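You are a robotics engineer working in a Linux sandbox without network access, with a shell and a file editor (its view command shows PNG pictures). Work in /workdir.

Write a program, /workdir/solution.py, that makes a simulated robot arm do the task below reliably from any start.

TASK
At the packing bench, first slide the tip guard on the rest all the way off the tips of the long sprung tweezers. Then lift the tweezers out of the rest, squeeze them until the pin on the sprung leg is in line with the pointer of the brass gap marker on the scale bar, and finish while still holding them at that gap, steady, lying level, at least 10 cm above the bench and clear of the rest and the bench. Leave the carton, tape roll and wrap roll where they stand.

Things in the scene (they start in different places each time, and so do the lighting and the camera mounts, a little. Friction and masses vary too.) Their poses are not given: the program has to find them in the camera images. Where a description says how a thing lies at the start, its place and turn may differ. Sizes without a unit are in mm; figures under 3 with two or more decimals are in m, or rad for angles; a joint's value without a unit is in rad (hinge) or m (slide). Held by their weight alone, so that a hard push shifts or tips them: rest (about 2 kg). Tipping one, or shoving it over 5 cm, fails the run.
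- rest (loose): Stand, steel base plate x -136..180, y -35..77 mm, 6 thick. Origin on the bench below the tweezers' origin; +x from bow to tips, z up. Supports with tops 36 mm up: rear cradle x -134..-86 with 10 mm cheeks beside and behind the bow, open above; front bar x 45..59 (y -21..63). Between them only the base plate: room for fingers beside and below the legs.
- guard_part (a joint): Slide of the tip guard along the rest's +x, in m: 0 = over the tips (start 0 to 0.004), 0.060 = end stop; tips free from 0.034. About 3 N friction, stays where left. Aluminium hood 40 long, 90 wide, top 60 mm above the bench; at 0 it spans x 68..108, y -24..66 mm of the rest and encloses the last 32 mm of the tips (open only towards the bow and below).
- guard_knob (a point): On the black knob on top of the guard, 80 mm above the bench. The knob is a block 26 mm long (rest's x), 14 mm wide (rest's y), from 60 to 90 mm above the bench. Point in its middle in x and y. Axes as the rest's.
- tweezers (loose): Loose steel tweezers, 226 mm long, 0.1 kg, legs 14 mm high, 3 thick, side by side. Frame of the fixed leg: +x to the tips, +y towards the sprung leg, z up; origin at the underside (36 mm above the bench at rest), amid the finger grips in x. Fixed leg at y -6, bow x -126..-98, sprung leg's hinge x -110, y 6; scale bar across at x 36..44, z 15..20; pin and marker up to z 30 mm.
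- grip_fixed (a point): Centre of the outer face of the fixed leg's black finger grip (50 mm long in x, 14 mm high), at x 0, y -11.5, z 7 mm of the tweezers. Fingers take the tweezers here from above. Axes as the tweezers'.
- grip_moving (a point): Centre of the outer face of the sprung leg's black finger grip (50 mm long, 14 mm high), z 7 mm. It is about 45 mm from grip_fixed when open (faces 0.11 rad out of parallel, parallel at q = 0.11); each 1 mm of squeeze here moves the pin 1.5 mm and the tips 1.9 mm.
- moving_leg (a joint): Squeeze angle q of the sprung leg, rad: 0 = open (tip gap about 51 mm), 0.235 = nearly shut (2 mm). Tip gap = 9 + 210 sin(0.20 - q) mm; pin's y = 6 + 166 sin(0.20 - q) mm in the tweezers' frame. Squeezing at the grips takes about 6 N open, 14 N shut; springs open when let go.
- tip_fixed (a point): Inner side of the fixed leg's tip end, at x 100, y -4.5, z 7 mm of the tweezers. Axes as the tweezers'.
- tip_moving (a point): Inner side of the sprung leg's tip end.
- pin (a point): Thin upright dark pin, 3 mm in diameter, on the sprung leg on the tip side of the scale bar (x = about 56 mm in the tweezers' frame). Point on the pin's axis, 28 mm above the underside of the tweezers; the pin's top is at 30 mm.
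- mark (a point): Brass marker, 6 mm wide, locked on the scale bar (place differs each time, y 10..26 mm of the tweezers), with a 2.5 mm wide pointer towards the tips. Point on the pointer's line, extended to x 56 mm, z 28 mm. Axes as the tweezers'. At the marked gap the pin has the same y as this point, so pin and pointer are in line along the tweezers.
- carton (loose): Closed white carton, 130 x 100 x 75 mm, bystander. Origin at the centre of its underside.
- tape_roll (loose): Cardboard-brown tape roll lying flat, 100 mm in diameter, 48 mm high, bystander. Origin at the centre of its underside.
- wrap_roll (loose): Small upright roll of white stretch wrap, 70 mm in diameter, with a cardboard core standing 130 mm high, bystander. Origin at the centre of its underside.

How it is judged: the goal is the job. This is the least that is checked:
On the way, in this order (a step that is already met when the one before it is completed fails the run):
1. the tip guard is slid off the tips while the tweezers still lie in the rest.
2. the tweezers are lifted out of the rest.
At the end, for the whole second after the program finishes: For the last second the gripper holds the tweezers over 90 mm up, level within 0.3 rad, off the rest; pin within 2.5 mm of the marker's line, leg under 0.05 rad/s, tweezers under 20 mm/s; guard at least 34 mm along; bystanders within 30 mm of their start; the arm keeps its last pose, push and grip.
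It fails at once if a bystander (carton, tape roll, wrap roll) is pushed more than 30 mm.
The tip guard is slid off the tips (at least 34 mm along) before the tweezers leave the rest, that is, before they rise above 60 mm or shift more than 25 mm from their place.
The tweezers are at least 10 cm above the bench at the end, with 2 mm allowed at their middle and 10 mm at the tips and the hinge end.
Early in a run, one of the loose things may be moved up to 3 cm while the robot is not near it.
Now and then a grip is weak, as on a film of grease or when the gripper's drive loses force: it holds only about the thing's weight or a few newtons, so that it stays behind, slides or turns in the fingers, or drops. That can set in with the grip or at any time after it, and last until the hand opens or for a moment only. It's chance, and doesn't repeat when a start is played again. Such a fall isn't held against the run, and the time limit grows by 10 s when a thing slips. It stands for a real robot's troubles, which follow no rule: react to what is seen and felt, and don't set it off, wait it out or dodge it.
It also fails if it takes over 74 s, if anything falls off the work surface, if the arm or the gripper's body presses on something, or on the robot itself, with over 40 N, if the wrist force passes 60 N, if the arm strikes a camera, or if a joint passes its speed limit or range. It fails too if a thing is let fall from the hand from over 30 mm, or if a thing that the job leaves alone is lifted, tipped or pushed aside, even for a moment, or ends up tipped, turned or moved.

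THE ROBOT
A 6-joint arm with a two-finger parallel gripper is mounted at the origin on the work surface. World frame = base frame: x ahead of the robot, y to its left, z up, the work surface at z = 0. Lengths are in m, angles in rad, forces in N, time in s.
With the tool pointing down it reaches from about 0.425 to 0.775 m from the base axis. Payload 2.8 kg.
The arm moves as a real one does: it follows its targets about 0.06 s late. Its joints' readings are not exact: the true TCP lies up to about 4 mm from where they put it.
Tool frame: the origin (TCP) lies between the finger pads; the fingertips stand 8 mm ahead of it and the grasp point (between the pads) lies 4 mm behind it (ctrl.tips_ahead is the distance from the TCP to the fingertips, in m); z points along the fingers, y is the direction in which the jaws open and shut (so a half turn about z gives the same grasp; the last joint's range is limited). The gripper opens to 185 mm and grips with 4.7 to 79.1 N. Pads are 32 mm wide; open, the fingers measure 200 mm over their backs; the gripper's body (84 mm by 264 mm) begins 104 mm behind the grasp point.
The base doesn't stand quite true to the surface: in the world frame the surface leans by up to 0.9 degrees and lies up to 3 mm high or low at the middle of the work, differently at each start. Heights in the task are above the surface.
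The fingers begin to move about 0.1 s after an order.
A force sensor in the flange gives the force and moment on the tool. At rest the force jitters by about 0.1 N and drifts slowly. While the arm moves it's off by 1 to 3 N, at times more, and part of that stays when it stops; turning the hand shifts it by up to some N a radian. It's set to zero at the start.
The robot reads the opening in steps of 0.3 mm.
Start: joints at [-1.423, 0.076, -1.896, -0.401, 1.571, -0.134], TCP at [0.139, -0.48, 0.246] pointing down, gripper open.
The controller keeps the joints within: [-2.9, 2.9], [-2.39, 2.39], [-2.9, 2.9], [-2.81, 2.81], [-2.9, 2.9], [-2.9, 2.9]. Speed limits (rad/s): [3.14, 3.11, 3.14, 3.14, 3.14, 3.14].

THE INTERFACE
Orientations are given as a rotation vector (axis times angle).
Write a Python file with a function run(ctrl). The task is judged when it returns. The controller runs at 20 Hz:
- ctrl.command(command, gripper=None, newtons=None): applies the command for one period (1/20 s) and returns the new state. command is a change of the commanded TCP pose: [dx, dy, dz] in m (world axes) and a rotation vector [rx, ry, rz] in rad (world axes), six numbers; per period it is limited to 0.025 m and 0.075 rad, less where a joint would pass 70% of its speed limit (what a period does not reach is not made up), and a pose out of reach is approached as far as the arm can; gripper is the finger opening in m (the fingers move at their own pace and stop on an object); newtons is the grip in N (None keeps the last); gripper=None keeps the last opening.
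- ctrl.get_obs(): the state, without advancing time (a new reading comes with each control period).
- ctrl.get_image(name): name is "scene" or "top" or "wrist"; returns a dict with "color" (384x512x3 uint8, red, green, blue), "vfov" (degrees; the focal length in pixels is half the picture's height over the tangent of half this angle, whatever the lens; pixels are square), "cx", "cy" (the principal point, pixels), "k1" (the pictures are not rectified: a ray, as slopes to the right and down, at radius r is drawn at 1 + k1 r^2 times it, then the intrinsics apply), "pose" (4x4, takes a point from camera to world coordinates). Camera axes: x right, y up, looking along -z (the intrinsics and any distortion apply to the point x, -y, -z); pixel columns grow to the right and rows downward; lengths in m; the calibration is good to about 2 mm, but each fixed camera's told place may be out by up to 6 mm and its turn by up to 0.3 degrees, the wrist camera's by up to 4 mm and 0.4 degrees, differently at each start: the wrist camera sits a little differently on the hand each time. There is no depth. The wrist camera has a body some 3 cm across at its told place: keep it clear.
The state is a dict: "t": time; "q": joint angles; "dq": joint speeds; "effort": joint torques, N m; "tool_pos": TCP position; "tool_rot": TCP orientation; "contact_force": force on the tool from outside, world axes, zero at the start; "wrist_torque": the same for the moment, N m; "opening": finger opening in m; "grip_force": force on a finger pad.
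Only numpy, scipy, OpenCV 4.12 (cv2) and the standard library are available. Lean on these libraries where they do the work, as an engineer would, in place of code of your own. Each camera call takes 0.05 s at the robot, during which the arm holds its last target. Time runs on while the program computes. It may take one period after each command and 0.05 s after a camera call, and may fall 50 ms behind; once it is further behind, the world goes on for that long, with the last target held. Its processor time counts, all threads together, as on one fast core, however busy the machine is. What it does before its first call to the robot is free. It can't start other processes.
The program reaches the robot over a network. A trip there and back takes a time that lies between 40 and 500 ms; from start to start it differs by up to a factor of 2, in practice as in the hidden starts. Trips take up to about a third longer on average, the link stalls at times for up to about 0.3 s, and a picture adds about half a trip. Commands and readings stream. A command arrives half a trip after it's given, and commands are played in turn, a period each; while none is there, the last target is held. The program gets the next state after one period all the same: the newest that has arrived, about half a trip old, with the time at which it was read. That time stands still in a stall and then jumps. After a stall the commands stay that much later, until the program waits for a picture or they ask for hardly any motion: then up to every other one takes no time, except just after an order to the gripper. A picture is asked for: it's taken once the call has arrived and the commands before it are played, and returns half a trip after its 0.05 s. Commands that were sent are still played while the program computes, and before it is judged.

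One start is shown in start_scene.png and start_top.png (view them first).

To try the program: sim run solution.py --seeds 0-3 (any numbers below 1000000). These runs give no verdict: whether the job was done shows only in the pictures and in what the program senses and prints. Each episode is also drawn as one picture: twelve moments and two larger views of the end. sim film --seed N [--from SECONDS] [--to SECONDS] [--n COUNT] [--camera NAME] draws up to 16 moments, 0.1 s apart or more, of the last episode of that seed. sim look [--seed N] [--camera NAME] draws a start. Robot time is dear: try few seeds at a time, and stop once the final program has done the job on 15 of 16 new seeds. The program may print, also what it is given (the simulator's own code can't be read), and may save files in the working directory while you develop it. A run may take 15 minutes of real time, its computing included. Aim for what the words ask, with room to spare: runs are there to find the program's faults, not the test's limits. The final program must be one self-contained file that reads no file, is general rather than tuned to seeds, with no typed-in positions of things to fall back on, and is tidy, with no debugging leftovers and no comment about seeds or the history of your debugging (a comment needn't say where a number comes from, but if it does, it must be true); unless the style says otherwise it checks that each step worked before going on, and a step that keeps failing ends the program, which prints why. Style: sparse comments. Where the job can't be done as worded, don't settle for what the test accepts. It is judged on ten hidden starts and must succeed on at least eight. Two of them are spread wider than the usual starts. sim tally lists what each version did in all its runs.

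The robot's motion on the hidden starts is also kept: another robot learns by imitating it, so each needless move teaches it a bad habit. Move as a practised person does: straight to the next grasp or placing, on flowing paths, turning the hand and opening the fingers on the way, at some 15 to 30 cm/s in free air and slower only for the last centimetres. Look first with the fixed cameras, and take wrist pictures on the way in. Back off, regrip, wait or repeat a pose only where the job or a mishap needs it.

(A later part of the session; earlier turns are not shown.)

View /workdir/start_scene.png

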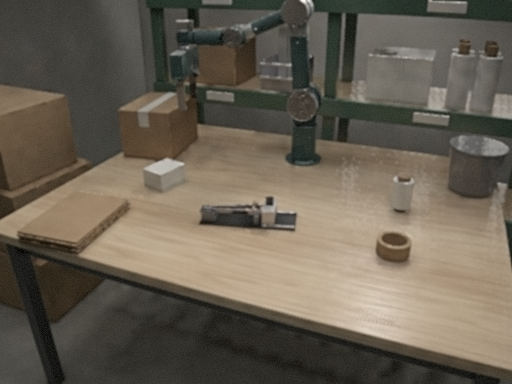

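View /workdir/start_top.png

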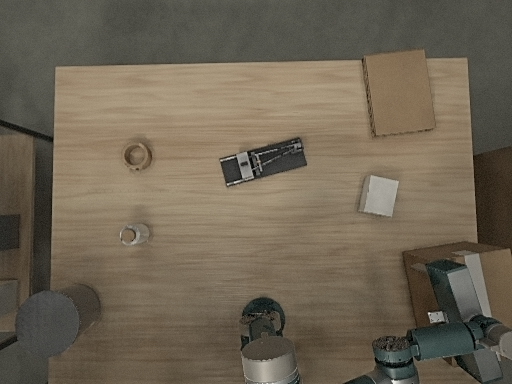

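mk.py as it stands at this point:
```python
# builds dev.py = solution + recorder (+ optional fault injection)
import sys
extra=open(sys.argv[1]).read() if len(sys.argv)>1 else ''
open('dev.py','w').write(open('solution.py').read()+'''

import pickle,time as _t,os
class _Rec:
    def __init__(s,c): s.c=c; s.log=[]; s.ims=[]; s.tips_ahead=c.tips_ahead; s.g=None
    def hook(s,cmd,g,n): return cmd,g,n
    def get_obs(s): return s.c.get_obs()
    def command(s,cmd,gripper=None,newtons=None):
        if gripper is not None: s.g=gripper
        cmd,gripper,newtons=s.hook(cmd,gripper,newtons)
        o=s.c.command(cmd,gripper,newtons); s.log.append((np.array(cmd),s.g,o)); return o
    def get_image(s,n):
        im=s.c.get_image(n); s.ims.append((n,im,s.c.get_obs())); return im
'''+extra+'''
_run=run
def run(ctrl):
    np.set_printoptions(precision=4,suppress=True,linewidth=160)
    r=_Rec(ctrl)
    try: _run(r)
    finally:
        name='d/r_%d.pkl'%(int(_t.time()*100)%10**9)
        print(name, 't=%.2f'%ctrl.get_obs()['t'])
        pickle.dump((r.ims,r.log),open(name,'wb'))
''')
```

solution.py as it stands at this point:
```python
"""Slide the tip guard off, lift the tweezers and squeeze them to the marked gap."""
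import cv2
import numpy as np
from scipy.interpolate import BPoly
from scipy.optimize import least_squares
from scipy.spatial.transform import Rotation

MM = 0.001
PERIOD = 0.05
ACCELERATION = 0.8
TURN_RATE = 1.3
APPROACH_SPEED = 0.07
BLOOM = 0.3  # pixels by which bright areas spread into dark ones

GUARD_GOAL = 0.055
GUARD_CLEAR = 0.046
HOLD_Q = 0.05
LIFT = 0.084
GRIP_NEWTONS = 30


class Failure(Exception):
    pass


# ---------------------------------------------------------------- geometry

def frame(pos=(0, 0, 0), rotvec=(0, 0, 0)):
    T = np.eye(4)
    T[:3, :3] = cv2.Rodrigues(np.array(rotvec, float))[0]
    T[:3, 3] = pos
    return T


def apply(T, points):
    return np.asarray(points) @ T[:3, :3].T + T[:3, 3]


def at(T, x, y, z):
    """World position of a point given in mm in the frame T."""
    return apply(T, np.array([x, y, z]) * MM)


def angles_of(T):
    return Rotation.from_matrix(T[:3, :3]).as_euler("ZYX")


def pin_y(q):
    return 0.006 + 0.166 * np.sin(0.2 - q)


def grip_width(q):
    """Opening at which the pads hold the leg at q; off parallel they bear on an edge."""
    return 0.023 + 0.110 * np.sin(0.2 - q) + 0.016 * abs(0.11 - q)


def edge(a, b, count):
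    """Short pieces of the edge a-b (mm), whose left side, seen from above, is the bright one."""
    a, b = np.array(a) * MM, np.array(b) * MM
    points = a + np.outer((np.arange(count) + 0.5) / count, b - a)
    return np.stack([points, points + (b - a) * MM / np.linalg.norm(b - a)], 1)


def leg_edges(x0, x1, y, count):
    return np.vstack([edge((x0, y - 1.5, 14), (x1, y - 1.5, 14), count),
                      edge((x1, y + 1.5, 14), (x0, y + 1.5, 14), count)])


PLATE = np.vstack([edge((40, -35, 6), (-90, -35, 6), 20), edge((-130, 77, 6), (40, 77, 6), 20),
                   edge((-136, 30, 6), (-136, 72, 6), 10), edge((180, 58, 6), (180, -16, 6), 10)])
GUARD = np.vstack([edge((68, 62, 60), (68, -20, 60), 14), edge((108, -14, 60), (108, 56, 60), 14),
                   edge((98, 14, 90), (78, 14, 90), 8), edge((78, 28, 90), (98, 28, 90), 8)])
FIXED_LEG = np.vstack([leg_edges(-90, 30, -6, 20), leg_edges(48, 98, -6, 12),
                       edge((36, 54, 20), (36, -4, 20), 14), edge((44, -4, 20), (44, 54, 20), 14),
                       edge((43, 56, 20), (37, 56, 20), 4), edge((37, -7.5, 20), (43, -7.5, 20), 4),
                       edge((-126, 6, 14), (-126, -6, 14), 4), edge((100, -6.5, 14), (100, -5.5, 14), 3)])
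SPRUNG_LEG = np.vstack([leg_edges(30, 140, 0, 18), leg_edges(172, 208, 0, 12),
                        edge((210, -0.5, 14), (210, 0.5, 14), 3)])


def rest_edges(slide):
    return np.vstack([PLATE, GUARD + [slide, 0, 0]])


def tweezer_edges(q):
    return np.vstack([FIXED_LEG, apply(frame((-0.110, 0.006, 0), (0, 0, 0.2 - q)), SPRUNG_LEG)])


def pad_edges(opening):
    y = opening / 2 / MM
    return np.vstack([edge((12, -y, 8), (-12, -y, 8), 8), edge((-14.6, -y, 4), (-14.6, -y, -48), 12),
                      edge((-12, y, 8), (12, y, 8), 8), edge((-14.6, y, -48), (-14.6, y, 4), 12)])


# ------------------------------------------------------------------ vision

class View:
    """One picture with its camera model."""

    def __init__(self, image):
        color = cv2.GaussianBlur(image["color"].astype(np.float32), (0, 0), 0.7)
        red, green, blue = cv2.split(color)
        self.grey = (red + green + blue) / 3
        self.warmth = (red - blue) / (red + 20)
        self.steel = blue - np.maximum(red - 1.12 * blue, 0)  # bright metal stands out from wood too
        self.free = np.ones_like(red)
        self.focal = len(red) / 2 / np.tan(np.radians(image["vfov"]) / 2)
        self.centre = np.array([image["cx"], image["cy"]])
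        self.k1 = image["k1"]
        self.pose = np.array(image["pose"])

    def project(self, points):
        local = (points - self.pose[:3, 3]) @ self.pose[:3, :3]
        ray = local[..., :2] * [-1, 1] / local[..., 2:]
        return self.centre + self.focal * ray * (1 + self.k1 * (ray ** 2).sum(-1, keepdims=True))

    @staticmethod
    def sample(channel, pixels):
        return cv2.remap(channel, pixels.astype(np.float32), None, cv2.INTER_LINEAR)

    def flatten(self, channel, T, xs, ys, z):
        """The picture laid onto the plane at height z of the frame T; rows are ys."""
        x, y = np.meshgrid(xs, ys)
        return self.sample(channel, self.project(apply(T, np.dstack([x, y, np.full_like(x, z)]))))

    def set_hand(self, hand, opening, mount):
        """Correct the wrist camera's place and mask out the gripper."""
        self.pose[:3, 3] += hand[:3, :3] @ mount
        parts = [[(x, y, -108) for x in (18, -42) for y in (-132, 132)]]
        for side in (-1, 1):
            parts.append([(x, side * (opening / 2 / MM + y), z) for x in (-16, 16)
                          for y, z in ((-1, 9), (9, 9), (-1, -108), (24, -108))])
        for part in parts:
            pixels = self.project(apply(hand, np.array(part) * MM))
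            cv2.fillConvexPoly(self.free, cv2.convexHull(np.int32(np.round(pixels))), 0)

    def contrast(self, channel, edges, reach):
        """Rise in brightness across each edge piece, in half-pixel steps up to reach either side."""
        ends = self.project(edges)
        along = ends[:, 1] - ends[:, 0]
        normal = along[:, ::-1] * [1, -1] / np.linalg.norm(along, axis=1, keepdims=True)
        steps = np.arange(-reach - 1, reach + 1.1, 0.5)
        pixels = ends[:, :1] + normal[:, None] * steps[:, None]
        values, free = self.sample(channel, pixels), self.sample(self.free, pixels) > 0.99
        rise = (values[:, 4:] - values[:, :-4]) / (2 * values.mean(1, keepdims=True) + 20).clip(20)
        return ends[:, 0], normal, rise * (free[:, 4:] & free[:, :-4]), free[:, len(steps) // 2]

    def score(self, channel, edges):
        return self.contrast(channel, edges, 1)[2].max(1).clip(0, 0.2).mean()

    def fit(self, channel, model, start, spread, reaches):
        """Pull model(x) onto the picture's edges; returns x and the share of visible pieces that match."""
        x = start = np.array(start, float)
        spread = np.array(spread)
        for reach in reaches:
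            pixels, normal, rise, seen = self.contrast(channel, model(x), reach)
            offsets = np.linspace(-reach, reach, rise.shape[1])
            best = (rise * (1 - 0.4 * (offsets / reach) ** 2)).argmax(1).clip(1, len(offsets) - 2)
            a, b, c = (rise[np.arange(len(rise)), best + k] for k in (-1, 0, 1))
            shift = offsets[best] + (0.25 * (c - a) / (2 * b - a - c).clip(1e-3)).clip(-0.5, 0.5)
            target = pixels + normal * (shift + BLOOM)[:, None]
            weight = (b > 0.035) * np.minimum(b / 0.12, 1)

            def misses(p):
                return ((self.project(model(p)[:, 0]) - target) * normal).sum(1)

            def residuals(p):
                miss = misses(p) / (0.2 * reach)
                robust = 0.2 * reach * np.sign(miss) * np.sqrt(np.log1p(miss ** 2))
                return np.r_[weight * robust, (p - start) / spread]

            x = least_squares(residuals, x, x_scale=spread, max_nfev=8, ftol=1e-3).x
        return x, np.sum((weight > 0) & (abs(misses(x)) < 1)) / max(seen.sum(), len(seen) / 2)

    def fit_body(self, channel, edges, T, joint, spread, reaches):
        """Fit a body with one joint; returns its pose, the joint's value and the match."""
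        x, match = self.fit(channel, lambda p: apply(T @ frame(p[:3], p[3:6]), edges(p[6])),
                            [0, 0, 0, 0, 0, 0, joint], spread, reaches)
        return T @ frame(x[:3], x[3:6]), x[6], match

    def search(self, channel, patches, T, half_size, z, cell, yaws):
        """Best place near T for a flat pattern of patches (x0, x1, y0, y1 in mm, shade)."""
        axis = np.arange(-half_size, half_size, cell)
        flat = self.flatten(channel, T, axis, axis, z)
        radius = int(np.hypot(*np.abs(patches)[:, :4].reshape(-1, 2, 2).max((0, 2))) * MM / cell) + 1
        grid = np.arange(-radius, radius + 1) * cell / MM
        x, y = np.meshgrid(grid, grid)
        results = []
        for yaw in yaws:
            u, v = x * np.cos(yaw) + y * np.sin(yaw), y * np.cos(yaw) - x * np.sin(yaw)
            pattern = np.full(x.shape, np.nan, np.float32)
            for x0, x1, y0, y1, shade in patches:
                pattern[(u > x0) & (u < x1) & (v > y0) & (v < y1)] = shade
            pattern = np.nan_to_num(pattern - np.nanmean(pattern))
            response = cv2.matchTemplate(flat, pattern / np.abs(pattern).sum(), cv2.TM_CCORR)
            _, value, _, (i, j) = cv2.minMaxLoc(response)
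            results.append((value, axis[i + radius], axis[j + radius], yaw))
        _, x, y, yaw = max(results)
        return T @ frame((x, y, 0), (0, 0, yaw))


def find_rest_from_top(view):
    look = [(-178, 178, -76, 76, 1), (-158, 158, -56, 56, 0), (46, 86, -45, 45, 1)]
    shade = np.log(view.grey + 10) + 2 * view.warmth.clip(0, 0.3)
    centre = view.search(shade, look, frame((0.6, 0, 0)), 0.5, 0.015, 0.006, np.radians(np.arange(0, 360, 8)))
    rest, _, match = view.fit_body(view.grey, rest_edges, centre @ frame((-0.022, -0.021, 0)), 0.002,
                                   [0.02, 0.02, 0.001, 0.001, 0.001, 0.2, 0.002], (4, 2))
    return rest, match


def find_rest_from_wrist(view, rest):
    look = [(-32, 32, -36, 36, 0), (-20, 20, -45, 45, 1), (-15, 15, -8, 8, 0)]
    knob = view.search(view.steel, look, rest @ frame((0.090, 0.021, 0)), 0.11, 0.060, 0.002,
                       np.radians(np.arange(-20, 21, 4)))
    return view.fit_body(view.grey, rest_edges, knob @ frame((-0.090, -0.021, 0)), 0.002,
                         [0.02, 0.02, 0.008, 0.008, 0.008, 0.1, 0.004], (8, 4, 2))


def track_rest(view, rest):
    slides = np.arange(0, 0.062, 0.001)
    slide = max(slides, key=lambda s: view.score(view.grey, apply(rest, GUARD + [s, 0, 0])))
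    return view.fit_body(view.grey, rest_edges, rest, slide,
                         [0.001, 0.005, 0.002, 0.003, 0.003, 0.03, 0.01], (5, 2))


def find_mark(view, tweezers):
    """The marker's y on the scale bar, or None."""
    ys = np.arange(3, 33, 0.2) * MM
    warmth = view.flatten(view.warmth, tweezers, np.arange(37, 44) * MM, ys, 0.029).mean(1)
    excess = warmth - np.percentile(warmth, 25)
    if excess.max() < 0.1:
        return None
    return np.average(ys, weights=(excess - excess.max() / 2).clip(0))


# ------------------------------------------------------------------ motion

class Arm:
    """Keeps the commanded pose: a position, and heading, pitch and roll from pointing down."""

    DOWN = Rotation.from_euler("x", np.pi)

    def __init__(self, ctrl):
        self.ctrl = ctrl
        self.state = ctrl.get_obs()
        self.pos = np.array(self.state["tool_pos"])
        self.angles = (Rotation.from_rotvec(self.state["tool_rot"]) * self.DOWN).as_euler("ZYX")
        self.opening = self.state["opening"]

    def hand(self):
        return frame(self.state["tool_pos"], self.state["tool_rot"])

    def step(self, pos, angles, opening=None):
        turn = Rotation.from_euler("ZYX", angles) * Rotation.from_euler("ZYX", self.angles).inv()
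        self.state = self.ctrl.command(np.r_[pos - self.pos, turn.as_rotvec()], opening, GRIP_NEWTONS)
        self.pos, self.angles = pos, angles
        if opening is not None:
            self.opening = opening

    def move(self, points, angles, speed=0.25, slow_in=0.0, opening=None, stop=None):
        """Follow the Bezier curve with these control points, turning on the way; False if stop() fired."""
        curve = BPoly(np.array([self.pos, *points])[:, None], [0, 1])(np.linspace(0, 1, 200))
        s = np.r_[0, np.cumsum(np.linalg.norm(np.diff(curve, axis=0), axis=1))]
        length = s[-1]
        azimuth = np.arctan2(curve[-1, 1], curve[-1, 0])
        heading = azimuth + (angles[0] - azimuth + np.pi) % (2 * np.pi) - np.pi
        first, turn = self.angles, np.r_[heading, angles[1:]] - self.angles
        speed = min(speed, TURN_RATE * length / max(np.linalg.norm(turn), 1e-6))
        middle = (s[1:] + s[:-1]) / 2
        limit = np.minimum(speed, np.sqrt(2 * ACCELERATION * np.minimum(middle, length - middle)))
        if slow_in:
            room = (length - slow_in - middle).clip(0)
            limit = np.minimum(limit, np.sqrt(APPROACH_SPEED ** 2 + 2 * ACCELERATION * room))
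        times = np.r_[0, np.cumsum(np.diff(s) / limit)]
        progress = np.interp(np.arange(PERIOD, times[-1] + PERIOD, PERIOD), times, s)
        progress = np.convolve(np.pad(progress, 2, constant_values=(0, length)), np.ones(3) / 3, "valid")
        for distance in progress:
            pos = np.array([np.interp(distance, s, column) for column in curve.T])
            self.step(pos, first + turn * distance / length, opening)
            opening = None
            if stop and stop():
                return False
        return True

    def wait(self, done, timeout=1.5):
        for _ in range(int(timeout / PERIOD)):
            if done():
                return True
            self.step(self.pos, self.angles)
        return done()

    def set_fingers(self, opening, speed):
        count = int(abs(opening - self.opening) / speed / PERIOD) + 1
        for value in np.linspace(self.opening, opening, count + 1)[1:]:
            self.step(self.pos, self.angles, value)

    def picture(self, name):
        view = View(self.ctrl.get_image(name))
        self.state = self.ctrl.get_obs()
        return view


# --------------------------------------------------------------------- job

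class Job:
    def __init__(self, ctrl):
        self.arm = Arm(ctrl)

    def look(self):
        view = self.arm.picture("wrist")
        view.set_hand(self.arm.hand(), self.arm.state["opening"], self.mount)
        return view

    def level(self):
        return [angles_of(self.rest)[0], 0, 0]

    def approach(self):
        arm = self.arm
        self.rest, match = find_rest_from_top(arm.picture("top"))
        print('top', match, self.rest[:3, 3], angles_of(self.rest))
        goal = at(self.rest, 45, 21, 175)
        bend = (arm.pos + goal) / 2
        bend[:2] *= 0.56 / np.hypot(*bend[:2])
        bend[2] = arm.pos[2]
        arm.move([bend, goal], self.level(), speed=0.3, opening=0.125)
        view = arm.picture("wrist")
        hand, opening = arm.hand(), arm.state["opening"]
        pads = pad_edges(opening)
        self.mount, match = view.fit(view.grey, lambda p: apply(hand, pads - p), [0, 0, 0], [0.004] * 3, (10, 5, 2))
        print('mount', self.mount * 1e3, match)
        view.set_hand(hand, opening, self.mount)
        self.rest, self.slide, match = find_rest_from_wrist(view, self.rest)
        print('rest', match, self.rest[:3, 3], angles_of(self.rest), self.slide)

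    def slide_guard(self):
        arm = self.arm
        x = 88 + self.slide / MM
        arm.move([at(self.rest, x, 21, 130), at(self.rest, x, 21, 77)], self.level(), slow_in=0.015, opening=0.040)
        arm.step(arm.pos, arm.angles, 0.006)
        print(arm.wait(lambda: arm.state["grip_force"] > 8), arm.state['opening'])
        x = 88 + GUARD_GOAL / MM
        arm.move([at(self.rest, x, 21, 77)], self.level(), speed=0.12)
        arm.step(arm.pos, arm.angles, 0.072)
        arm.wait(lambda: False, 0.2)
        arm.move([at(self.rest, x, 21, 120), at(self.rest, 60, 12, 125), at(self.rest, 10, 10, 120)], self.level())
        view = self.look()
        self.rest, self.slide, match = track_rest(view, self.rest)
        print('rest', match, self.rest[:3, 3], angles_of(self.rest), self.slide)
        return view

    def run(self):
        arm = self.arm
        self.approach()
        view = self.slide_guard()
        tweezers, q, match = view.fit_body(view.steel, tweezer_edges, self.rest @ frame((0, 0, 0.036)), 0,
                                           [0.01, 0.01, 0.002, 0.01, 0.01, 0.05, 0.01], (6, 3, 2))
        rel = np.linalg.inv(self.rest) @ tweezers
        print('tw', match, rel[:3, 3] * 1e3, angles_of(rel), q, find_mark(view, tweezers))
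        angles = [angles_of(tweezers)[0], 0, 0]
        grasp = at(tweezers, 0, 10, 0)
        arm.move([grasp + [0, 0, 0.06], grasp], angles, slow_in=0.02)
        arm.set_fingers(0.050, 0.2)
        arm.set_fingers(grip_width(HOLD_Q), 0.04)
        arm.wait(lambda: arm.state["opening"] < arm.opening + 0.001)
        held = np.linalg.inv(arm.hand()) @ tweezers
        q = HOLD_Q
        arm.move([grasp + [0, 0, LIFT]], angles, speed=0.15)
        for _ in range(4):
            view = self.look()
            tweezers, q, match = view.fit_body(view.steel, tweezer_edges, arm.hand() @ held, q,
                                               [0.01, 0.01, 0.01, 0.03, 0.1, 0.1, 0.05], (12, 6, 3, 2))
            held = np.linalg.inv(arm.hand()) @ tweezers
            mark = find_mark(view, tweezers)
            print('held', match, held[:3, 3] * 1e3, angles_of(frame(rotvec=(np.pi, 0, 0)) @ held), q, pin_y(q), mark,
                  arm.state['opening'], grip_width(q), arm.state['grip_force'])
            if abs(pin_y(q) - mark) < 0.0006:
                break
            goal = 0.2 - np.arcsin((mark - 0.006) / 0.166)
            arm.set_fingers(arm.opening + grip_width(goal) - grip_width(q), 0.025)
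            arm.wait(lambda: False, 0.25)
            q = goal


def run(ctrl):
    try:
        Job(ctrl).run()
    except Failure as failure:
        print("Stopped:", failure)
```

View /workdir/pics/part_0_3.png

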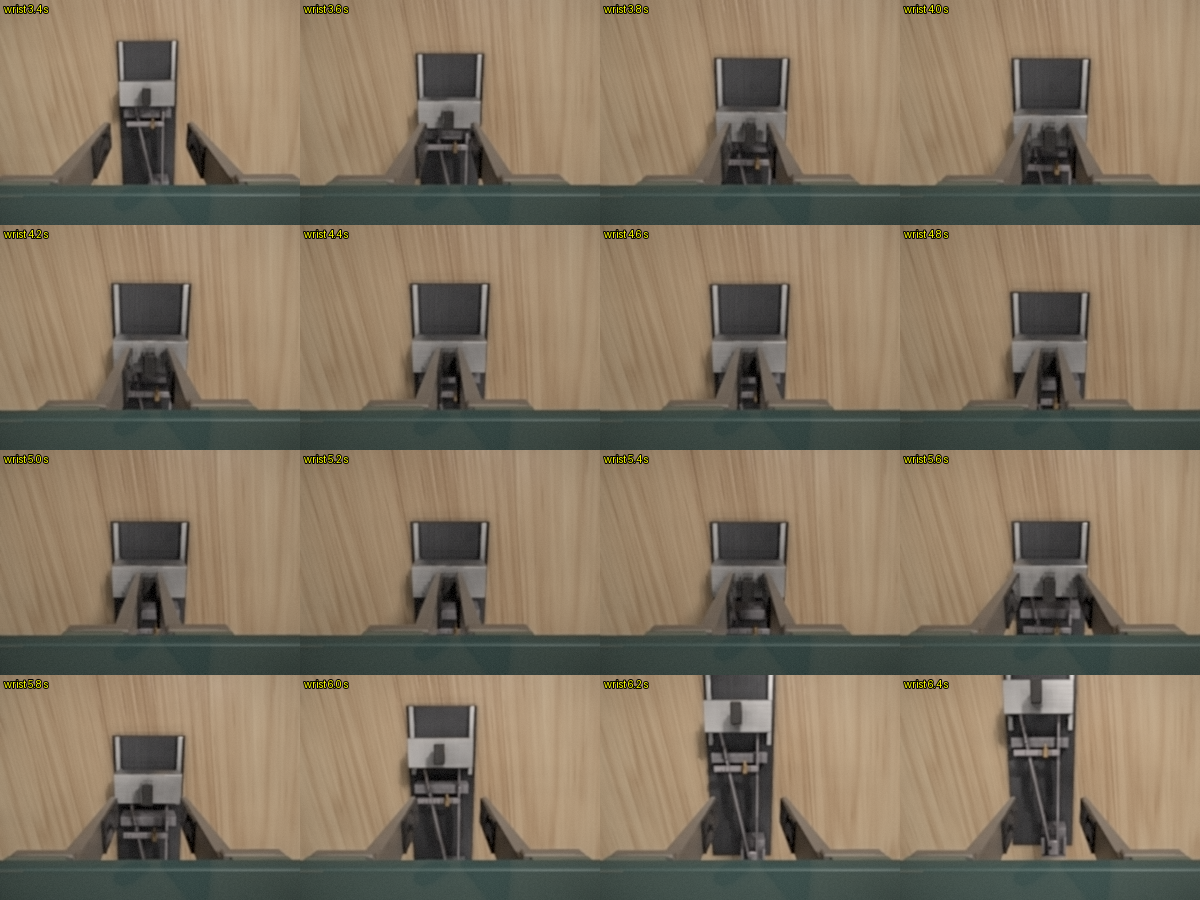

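```bash
cd /workdir; python3 - <<'E'
s=open('solution.py').read()
head=s[:s.index("def find_rest_from_top")]
head=head.replace("from scipy.interpolate import BPoly\n","")
head=head.replace('''APPROACH_SPEED = 0.07
''','''FAST = 0.28
SLOW = 0.07
''')
head=head.replace('''GUARD_GOAL = 0.055
GUARD_CLEAR = 0.046
HOLD_Q = 0.05
LIFT = 0.084
GRIP_NEWTONS = 30
''','''GUARD_GOAL = 0.054
GUARD_CLEAR = 0.044
GRASP_X = -0.007  # along the tweezers, towards their heavy end
HOLD_Q = 0.05  # squeeze for the lift, short of any marked gap
HOLD_HEIGHT = 0.122
GAP_TOLERANCE = 0.001
GRIP_NEWTONS = 30
''')
head=head.replace("from scipy.optimize","from scipy.ndimage import maximum_filter\nfrom scipy.optimize")
a=head.index("def grip_width"); b=head.index("def edge(")
head=head[:a]+'''def grip_width(q, x):
    """Opening at which pads centred on x hold the leg at q; off parallel they bear on an edge."""
    return 0.023 + 0.110 * np.sin(0.2 - q) + x * (0.11 - q) + 0.016 * abs(0.11 - q)


def jaw_frame(q, x, z):
    """The point between such pads, in the tweezers' frame, with x bisecting the two grips."""
    splay = (0.11 - q) / 2
    return frame((x, -0.0115 + grip_width(q, x) / 2 - 0.016 * abs(splay), z), (0, 0, splay))


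def floor_height(points):
    """Height of the bench or the rest below points in the rest's frame, with the guard slid off."""
    x, y = points[:, 0] / MM, points[:, 1] / MM
    boxes = [(-136, 180, -35, 77, 6), (-134, -86, -20, 20, 46), (45, 59, -21, 63, 36), (64, 180, -30, 72, 14),
             (110, 170, -24, 66, 90)]
    return MM * max(top * np.any((x > x0 - 3) & (x < x1 + 3) & (y > y0 - 3) & (y < y1 + 3))
                    for x0, x1, y0, y1, top in boxes)


'''+head[b:]
a=head.index("    def score(self"); b=head.index("    def fit(self")
head=head[:a]+'''    def scores(self, channel, candidates, reach=1):
        """How well each of several sets of edge pieces lies on the picture's edges."""
        batches = np.array_split(np.array(candidates), len(candidates) // 100 + 1)
        rises = [self.contrast(channel, batch.reshape(-1, 2, 3), reach)[2].max(1) for batch in batches]
        return np.concatenate(rises).clip(0, 0.12).reshape(len(candidates), -1).mean(1)

    def pick(self, channel, model, options, reach=1):
        return options[self.scores(channel, [model(option) for option in options], reach).argmax()]

'''+head[b:]
tail='''def find_rest_from_top(view):
    look = [(-178, 178, -76, 76, 1), (-158, 158, -56, 56, 0), (46, 86, -45, 45, 1)]
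    shade = np.log(view.grey + 10) + 2 * view.warmth.clip(0, 0.3)
    centre = view.search(shade, look, frame((0.6, 0, 0)), 0.5, 0.015, 0.006, np.radians(np.arange(0, 360, 8)))
    rest, _, match = view.fit_body(view.grey, rest_edges, centre @ frame((-0.022, -0.021, 0)), 0.002,
                                   [0.02, 0.02, 0.001, 0.001, 0.001, 0.2, 0.002], (4, 2))
    return rest, match


def find_rest_from_wrist(view, rest):
    look = [(-32, 32, -36, 36, 0), (-20, 20, -45, 45, 1), (-15, 15, -8, 8, 0)]
    knob = view.search(view.steel, look, rest @ frame((0.090, 0.021, 0)), 0.11, 0.060, 0.002,
                       np.radians(np.arange(-20, 21, 4)))
    return view.fit_body(view.grey, rest_edges, knob @ frame((-0.090, -0.021, 0)), 0.002,
                         [0.02, 0.02, 0.008, 0.008, 0.008, 0.1, 0.004], (8, 4, 2))


def track_rest(view, rest):
    """The rest and the guard's slide after a push, which may have dragged the rest along."""
    rest = view.pick(view.grey, lambda T: apply(T, PLATE),
                     [rest @ frame((x, 0, 0)) for x in np.arange(0, 0.05, 0.002)], 2)
    slide = view.pick(view.grey, lambda s: apply(rest, GUARD + [s, 0, 0]), np.arange(0, 0.062, 0.001))
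    return view.fit_body(view.grey, rest_edges, rest, slide, [0.003, 0.005, 0.002, 0.003, 0.003, 0.03, 0.01], (5, 2))


def find_mark(view, tweezers):
    """The marker's y on the scale bar, or None."""
    ys = np.arange(3, 33, 0.2) * MM
    warmth = view.flatten(view.warmth, tweezers, np.arange(38, 44.5) * MM, ys, 0.029).mean(1)
    excess = warmth - np.percentile(warmth, 25)
    if excess.max() < 0.12:
        return None
    return np.average(ys, weights=(excess - excess.max() / 2).clip(0))


def find_seated_tweezers(view, rest):
    seat = view.pick(view.steel, lambda T: apply(T, OPEN_TWEEZERS),
                     [rest @ frame((x, 0, 0.036)) for x in np.arange(-0.006, 0.0121, 0.002)], 2)
    tweezers, _, match = view.fit_body(view.steel, tweezer_edges, seat, 0,
                                       [0.005, 0.01, 0.002, 0.01, 0.01, 0.05, 0.005], (6, 3, 2))
    return tweezers, match


def find_fallen_tweezers(view, rest, mark):
    """Try all headings about each brass-coloured spot, at several heights, and refine the best."""
    axis = np.arange(-0.3, 0.3, 0.0015)
    guesses = []
    for z in (0.002, 0.02, 0.04):
        flat = view.flatten(view.warmth * view.free, rest, axis, axis, z + 0.029)
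        flat = cv2.GaussianBlur(flat, (0, 0), 1)
        spots = flat * cv2.morphologyEx(flat, cv2.MORPH_TOPHAT, np.ones((11, 11)))
        spots *= spots == maximum_filter(spots, 11)
        for j, i in zip(*np.unravel_index(np.argsort(spots, None)[-3:], spots.shape)):
            guesses += [rest @ frame((axis[i], axis[j], z), (0, 0, yaw)) @ frame((-0.041, -mark, 0))
                        for yaw in np.radians(np.arange(0, 360, 2.5))]
    scores = view.scores(view.steel, [apply(T, OPEN_TWEEZERS[::3]) for T in guesses], 3)
    fits = [view.fit_body(view.steel, tweezer_edges, guesses[k], 0,
                          [0.02, 0.02, 0.02, 0.1, 0.1, 0.1, 0.005], (8, 5, 3, 2)) for k in np.argsort(scores)[-4:]]
    tweezers, _, match = max(fits, key=lambda fit: fit[2])
    return tweezers, match


def find_held_tweezers(view, jaws, q, x, z):
    """The tweezers about their expected place in the jaws; returns their pose, q and the match."""
    seat = np.linalg.inv(jaw_frame(q, x, z))
    edges = tweezer_edges(q)
    jaws = view.pick(view.steel, lambda T: apply(T @ seat, edges),
                     [jaws @ frame((0, 0, 0), (0, 0, yaw)) for yaw in np.arange(-0.04, 0.041, 0.01)], 2)
    jaws = view.pick(view.steel, lambda T: apply(T @ seat, edges),
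                     [jaws @ frame((dx, 0, dz), (0, pitch, 0)) for dx in (-0.003, 0, 0.003)
                      for dz in (-0.012, -0.006, 0) for pitch in np.arange(-0.3, 0.16, 0.05)], 1)
    return view.fit_body(view.steel, tweezer_edges, jaws @ seat, q,
                         [0.003, 0.003, 0.003, 0.01, 0.04, 0.03, 0.02], (4, 3, 2))


# ------------------------------------------------------------------ motion

def rounded_path(start, legs):
    """Dense points and speed limits along legs of (end point, speed, radius of the corner there)."""
    points, limits = [start], []
    u = np.linspace(0, 1, 30)[1:, None]
    for (corner, speed, radius), (beyond, next_speed, _) in zip(legs, legs[1:] + legs[-1:]):
        sides = [points[-1] - corner, beyond - corner]
        entry, leave = (corner + side * min(radius / max(np.linalg.norm(side), 1e-9), 0.98) for side in sides)
        points += list(points[-1] + u * (entry - points[-1]))
        limits += [speed] * len(u)
        if radius:
            points += list((1 - u) ** 2 * entry + 2 * u * (1 - u) * corner + u ** 2 * leave)
            limits += [min(max(speed, next_speed), np.sqrt(ACCELERATION * radius))] * len(u)
    return np.array(points), np.array(limits)


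class Arm:
    """Keeps the commanded pose: a position, and heading, pitch and roll away from pointing down."""

    def __init__(self, ctrl):
        self.ctrl = ctrl
        self.state = ctrl.get_obs()
        self.pos = np.array(self.state["tool_pos"])
        self.angles = angles_of(self.hand() @ FLIP)
        self.opening = self.state["opening"]

    def hand(self):
        return frame(self.state["tool_pos"], self.state["tool_rot"])

    def step(self, pos, angles, opening=None):
        turn = Rotation.from_euler("ZYX", angles) * Rotation.from_euler("ZYX", self.angles).inv()
        self.state = self.ctrl.command(np.r_[pos - self.pos, turn.as_rotvec()], opening, GRIP_NEWTONS)
        self.pos, self.angles = pos, angles
        if opening is not None:
            self.opening = opening

    def move(self, legs, angles, opening=None, stop=None, turn_span=(0, 1)):
        """Follow the legs, turning to angles over a share of the way; False if stop() cut it short."""
        points, limits = rounded_path(self.pos, legs)
        ds = np.linalg.norm(np.diff(points, axis=0), axis=1) + 1e-9
        s = np.r_[0, np.cumsum(ds)]
        azimuth = np.arctan2(points[-1, 1], points[-1, 0])
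        heading = azimuth + (angles[0] - azimuth + np.pi) % (2 * np.pi) - np.pi  # keeps the last joint in range
        first, turn = self.angles, np.r_[heading, angles[1:]] - self.angles
        span = np.array(turn_span) * s[-1]
        limits = np.minimum(limits, TURN_RATE * np.ptp(span) / max(np.linalg.norm(turn), 1e-6))
        squared = np.r_[0, np.minimum(limits[1:], limits[:-1]), 0] ** 2
        speeds = np.sqrt((squared + 2 * ACCELERATION * abs(s[:, None] - s)).min(1))
        times = np.r_[0, np.cumsum(2 * ds / (speeds[1:] + speeds[:-1]))]
        progress = np.interp(np.arange(PERIOD, times[-1] + PERIOD, PERIOD), times, s)
        progress = np.convolve(np.r_[0, 0, progress, s[-1], s[-1]], np.ones(3) / 3, "valid")
        for distance in progress:
            pos = np.array([np.interp(distance, s, column) for column in points.T])
            self.step(pos, first + turn * np.interp(distance, span, (0, 1)), opening)
            opening = None
            if stop and stop():
                return False
        return True

    def wait(self, done, timeout=1.5):
        for _ in range(round(timeout / PERIOD)):
            if done():
                return True
            self.step(self.pos, self.angles)
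        return done()

    def ease_fingers(self, opening, speed, stop=None):
        count = int(abs(opening - self.opening) / speed / PERIOD) + 1
        for value in np.linspace(self.opening, opening, count + 1)[1:]:
            self.step(self.pos, self.angles, value)
            if stop and stop():
                return

    def fingers_arrived(self, tolerance):
        return abs(self.state["opening"] - self.opening) < tolerance

    def force_watch(self, limit):
        """A test for the force on the tool having changed by more than limit from now."""
        base = np.array(self.state["contact_force"])
        return lambda: np.linalg.norm(self.state["contact_force"] - base) > limit

    def picture(self, name):
        view = View(self.ctrl.get_image(name))
        self.state = self.ctrl.get_obs()
        return view


# --------------------------------------------------------------------- job

class Job:
    def __init__(self, ctrl):
        self.arm = Arm(ctrl)
        self.rest = self.slide = self.mount = self.mark = None

    def run(self):
        self.approach()
        view = self.open_guard()
        for _ in range(5):
            grasp, depth = self.plan_grasp(self.locate_tweezers(view))
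            trouble = self.grip(grasp) or self.lift(grasp, depth) or self.squeeze(depth)
            if not trouble:
                return
            print("Taking the tweezers again:", trouble)
            view = self.let_go(grasp)
        raise Failure("the tweezers could not be held at the marked gap")

    def look(self):
        view = self.arm.picture("wrist")
        view.set_hand(self.arm.hand(), self.arm.state["opening"], self.mount)
        return view

    def along_rest(self):
        return [angles_of(self.rest)[0], 0, 0]

    def above_tweezers(self):
        return at(self.rest, -8, 9, 130)

    def approach(self):
        """Find the rest from the top camera, go above it, and measure it and the camera's mount."""
        arm = self.arm
        for _ in range(3):
            self.rest, match = find_rest_from_top(arm.picture("top"))
            print('top', match, self.rest[:3, 3], angles_of(self.rest))  #D
            if match > 0.6:
                break
        else:
            raise Failure("the rest is not in the top camera's picture")
        goal = at(self.rest, 40, 21, 175)
        bend = (arm.pos + goal) / 2
        bend[:2] *= max(0.52 / np.hypot(*bend[:2]), 1)  # keeps the swing within reach
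        bend[2] = arm.pos[2]
        arm.move([(bend, FAST, 0.3), (goal, FAST, 0)], self.along_rest(), opening=0.120)
        for _ in range(3):
            view = arm.picture("wrist")
            hand, opening = arm.hand(), arm.state["opening"]
            pads = pad_edges(opening)
            self.mount, pad_match = view.fit(view.grey, lambda p: apply(hand, pads - p), [0, 0, 0], [0.004] * 3,
                                             (10, 5, 2))
            view.set_hand(hand, opening, self.mount)
            rest, self.slide, match = find_rest_from_wrist(view, self.rest)
            print('mount', self.mount * 1e3, pad_match, 'rest', match, rest[:3, 3], angles_of(rest), self.slide)  #D
            if min(match, pad_match) > 0.6:
                self.rest = rest
                return
        raise Failure("the wrist camera does not make out the rest and the fingers")

    def open_guard(self):
        """Push the knob with closed fingers; returns the picture that shows the tips free."""
        arm = self.arm
        for _ in range(3):
            # The push falls slightly, so that friction presses the rest onto the bench.
            start, end = 59 + self.slide / MM, 59 + GUARD_GOAL / MM
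            behind = at(self.rest, start - 14, 21, 83)
            above = np.r_[behind[:2], max(arm.pos[2] - 0.04, behind[2] + 0.035)]
            pushed = arm.move([(above, FAST, 0.03), (behind + [0, 0, 0.015], 0.15, 0), (behind, SLOW, 0.007),
                               (at(self.rest, start + 5, 21, 82.5), 0.05, 0), (at(self.rest, end, 21, 80), 0.1, 0)],
                              self.along_rest(), opening=0.003, stop=arm.force_watch(20), turn_span=(0, 0.4))
            back = arm.pos + self.rest[:3, :3] @ [-0.012, 0, 0.002 if pushed else 0.02]
            arm.move([(back, 0.15, 0.01), (self.above_tweezers(), FAST, 0)], self.along_rest(), opening=0.072)
            view = self.look()
            self.rest, self.slide, match = track_rest(view, self.rest)
            print('rest', match, self.rest[:3, 3], angles_of(self.rest), self.slide)  #D
            if match < 0.5:
                raise Failure("lost sight of the rest after pushing the guard")
            if self.slide > GUARD_CLEAR:
                return view
        raise Failure("the guard does not slide off the tips")

    def locate_tweezers(self, view):
        for height in (200, 270, None):
            tweezers, match = find_seated_tweezers(view, self.rest)
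            if match < 0.85 and self.mark is not None:
                tweezers, match = max((tweezers, match), find_fallen_tweezers(view, self.rest, self.mark),
                                      key=lambda found: found[1])
            mark = find_mark(view, tweezers)
            rel = np.linalg.inv(self.rest) @ tweezers  #D
            print('tw', match, rel[:3, 3] * 1e3, angles_of(rel), mark)  #D
            if match > 0.65 and mark is not None:
                self.mark = self.mark or mark
                return tweezers
            if height:
                self.arm.move([(at(self.rest, -8, 9, height), FAST, 0)], self.along_rest(), opening=0.15)
                view = self.look()
        raise Failure("the tweezers are not to be seen lying upright")

    def plan_grasp(self, tweezers):
        """The jaws' pose, and their height in the tweezers' frame: as deep as the floor allows."""
        tips = np.array([(x, y, -8) for x in (-16, 0, 16) for y in (-44, -32, -20, 20, 32, 44)]) * MM
        for depth in np.arange(-1, 14) * MM:
            grasp = tweezers @ jaw_frame(HOLD_Q, GRASP_X, depth)
            points = apply(np.linalg.inv(self.rest) @ grasp, tips)
            if all(point[2] > floor_height(point[None]) + 0.003 for point in points):
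                return grasp, depth
        raise Failure("the tweezers lie where the fingers cannot get round them")

    def holding(self):
        state = self.arm.state
        return state["grip_force"] > 3 and state["opening"] < grip_width(HOLD_Q, GRASP_X) + 0.003

    def grip(self, grasp):
        arm = self.arm
        blocked = arm.force_watch(15)
        legs = [(at(grasp, 0, 0, 60), FAST, 0.025), (at(grasp, 0, 0, 25), FAST, 0), (at(grasp, 0, 0, 0), SLOW, 0)]
        if not arm.move(legs, angles_of(grasp), opening=0.072, stop=blocked, turn_span=(0, 0.6)):
            return "the fingers met something on the way down"
        arm.ease_fingers(0.050, 0.2)
        arm.ease_fingers(grip_width(HOLD_Q, GRASP_X), 0.04)
        if not arm.wait(lambda: self.holding() and arm.fingers_arrived(0.002)):
            return "the fingers did not get hold"

    def lift(self, grasp, depth):
        top = np.r_[grasp[:2, 3], self.rest[2, 3] + HOLD_HEIGHT + depth]
        legs = [(grasp[:3, 3] + [0, 0, 0.012], 0.05, 0), (top, 0.17, 0)]
        if not self.arm.move(legs, [self.arm.angles[0], 0, 0], stop=lambda: not self.holding(), turn_span=(0.4, 1)):
            return "the grip gave way in the lift"

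    def squeeze(self, depth):
        """Close to the marked gap, then check it and the hold in the wrist picture and correct."""
        arm = self.arm
        q = HOLD_Q
        for _ in range(5):
            goal = 0.2 - np.arcsin((self.mark - 0.006) / 0.166)
            arm.ease_fingers(arm.opening + grip_width(goal, GRASP_X) - grip_width(q, GRASP_X), 0.025,
                             stop=lambda: not self.holding())
            arm.wait(lambda: not self.holding(), 0.25)
            if not self.holding():
                return "the grip gave way in the squeeze"
            view = self.look()
            tweezers, q, match = find_held_tweezers(view, arm.hand() @ FLIP, goal, GRASP_X, depth)
            mark = find_mark(view, tweezers)
            tilt = np.arccos(tweezers[2, 2])
            lowest = min(at(tweezers, x, 0, 0)[2] for x in (-126, 100)) - self.rest[2, 3]
            rel = np.linalg.inv(arm.hand() @ FLIP) @ tweezers @ jaw_frame(q, GRASP_X, depth)  #D
            print('held %.2f' % match, rel[:3, 3] * 1e3, angles_of(rel), np.array([q, goal, pin_y(q), mark or 0, self.mark, tilt, lowest,  #D
                  arm.state['opening'], arm.opening, grip_width(q, GRASP_X), arm.state['grip_force']]))  #D
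            if not (self.holding() and arm.fingers_arrived(0.0012)):
                return "the fingers do not keep their opening"
            if match < 0.5 or mark is None or tilt > 0.15 or lowest < 0.104:
                return "they slid or turned in the fingers"
            self.mark = (self.mark + mark) / 2
            if abs(pin_y(q) - self.mark) < GAP_TOLERANCE:
                print("Holding the tweezers with the pin %.1f mm from the pointer's line."
                      % (abs(pin_y(q) - self.mark) / MM))
                return None
        return "the pin does not settle on the mark"

    def let_go(self, grasp):
        """Set the tweezers back if they are still in the fingers; returns a fresh picture from above."""
        arm = self.arm

        def empty():
            return arm.state["grip_force"] < 0.2 and arm.state["opening"] < arm.opening + 0.001

        if not empty() and arm.pos[2] > grasp[2, 3] + 0.002:
            blocked = arm.force_watch(15)
            near = grasp[:3, 3] + [0, 0, min(0.03, (arm.pos[2] - grasp[2, 3]) / 2)]
            arm.move([(near, 0.17, 0), (grasp[:3, 3], 0.05, 0)], angles_of(grasp),
                     stop=lambda: empty() or blocked(), turn_span=(0, 0.6))
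        arm.ease_fingers(0.052, 0.06)
        arm.step(arm.pos, arm.angles, 0.072)
        arm.wait(lambda: arm.state["opening"] > 0.06)
        above = self.above_tweezers()
        clear = np.r_[arm.pos[:2], max(arm.pos[2], above[2] - 0.02)]
        arm.move([(clear, FAST, 0.015), (above, FAST, 0)], self.along_rest(), opening=0.1, turn_span=(0.5, 1))
        return self.look()


def run(ctrl):
    try:
        Job(ctrl).run()
    except Failure as failure:
        print("Stopped:", failure)
'''
head=head.replace('''def pad_edges(''','''OPEN_TWEEZERS = tweezer_edges(0)


def pad_edges(''').replace('''def apply(T''','''FLIP = frame(rotvec=(np.pi, 0, 0))  # between the tool frame and one with z up


def apply(T''')
open('solution.py','w').write(head+tail)
E
python3 mk.py; sim run dev.py --seeds 3-5
```

```text
seed 3: ran (11.32 s)
  peaks (forces smoothed over 0.04 s; joint_speed as a share of its limit): {'wrist_N': 4.62, 'joint_speed': 0.25}
  printed:
    top 1.0 [ 0.4946 -0.0304  0.0001] [ 1.4261  0.     -0.    ]
    mount [ 0.8657 -0.6628  2.8041] 1.0 rest 0.9903846153846154 [ 0.4938 -0.0251 -0.0071] [ 1.4357 -0.0008 -0.007 ] 0.002917403574362294
    rest 1.0 [ 0.4937 -0.0242 -0.0062] [ 1.4359 -0.0008 -0.007 ] 0.05364514431186048
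    tw 0.963855421686747 [-2.4988  0.0482 36.1057] [-0.0049  0.0046 -0.0003] 0.012172594732283685
    held 0.64 [-0.6104  0.6382 -0.5831] [-0.0143 -0.0017 -0.0019] [ 0.1578  0.1628  0.013   0.012   0.0122  0.0039  0.1217  0.0286  0.0283  0.0287 11.9195]
    Holding the tweezers with the pin 0.9 mm from the pointer's line.
    d/r_921416239.pkl t=9.97
seed 4: ran (12.12 s)
  peaks (forces smoothed over 0.04 s; joint_speed as a share of its limit): {'wrist_N': 4.51, 'joint_speed': 0.19}
  printed:
    top 1.0 [0.574  0.0831 0.0002] [ 1.2013  0.     -0.    ]
    mount [ 0.5893 -0.3614 -2.3081] 1.0 rest 1.0 [ 0.5776  0.0852 -0.0009] [1.2199 0.0021 0.0015] 0.0046459384021981945
    rest 1.0 [ 0.5772  0.0862 -0.0006] [1.2209 0.0023 0.002 ] 0.053888584019447766
    tw 0.9879518072289156 [ 0.6255  0.008  35.9012] [-0.0013  0.0043  0.    ] 0.018334641996949813
    held 0.85 [-0.2642  0.1017 -3.2559] [-0.0098 -0.0324  0.0007] [ 0.1265  0.1256  0.0182  0.0184  0.0183  0.0344  0.1156  0.0319  0.0315  0.0315 10.6308]
    Holding the tweezers with the pin 0.2 mm from the pointer's line.
    d/r_921416305.pkl t=10.75
seed 5: ran (11.69 s)
  peaks (forces smoothed over 0.04 s; joint_speed as a share of its limit): {'wrist_N': 4.65, 'joint_speed': 0.21}
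  printed:
    top 1.0 [0.5091 0.1434 0.0001] [ 1.847 -0.    -0.   ]
    mount [-2.1095 -1.4206 -0.7177] 1.0 rest 1.0 [ 0.5091  0.1454 -0.0032] [ 1.86   -0.0013 -0.0019] 0.00016621758648559454
    rest 1.0 [ 0.508   0.1478 -0.0033] [ 1.8589 -0.0014 -0.0019] 0.05311034141528916
    tw 0.9457831325301205 [-4.4451  0.0134 37.0436] [-0.0016  0.0028  0.0002] 0.025518427938312462
    held 0.77 [ 0.0036  0.2055 -2.1885] [-0.0117 -0.0318  0.0001] [0.0792 0.0821 0.026  0.0259 0.0255 0.0332 0.1168 0.0365 0.0362 0.0365 9.1545]
    Holding the tweezers with the pin 0.3 mm from the pointer's line.
    d/r_921416320.pkl t=10.34
seed 3 drawn, picture: /workdir/pics/film_8_3.png
seed 4 drawn, picture: /workdir/pics/film_8_4.png
seed 5 drawn, picture: /workdir/pics/film_8_5.png
3 run
```

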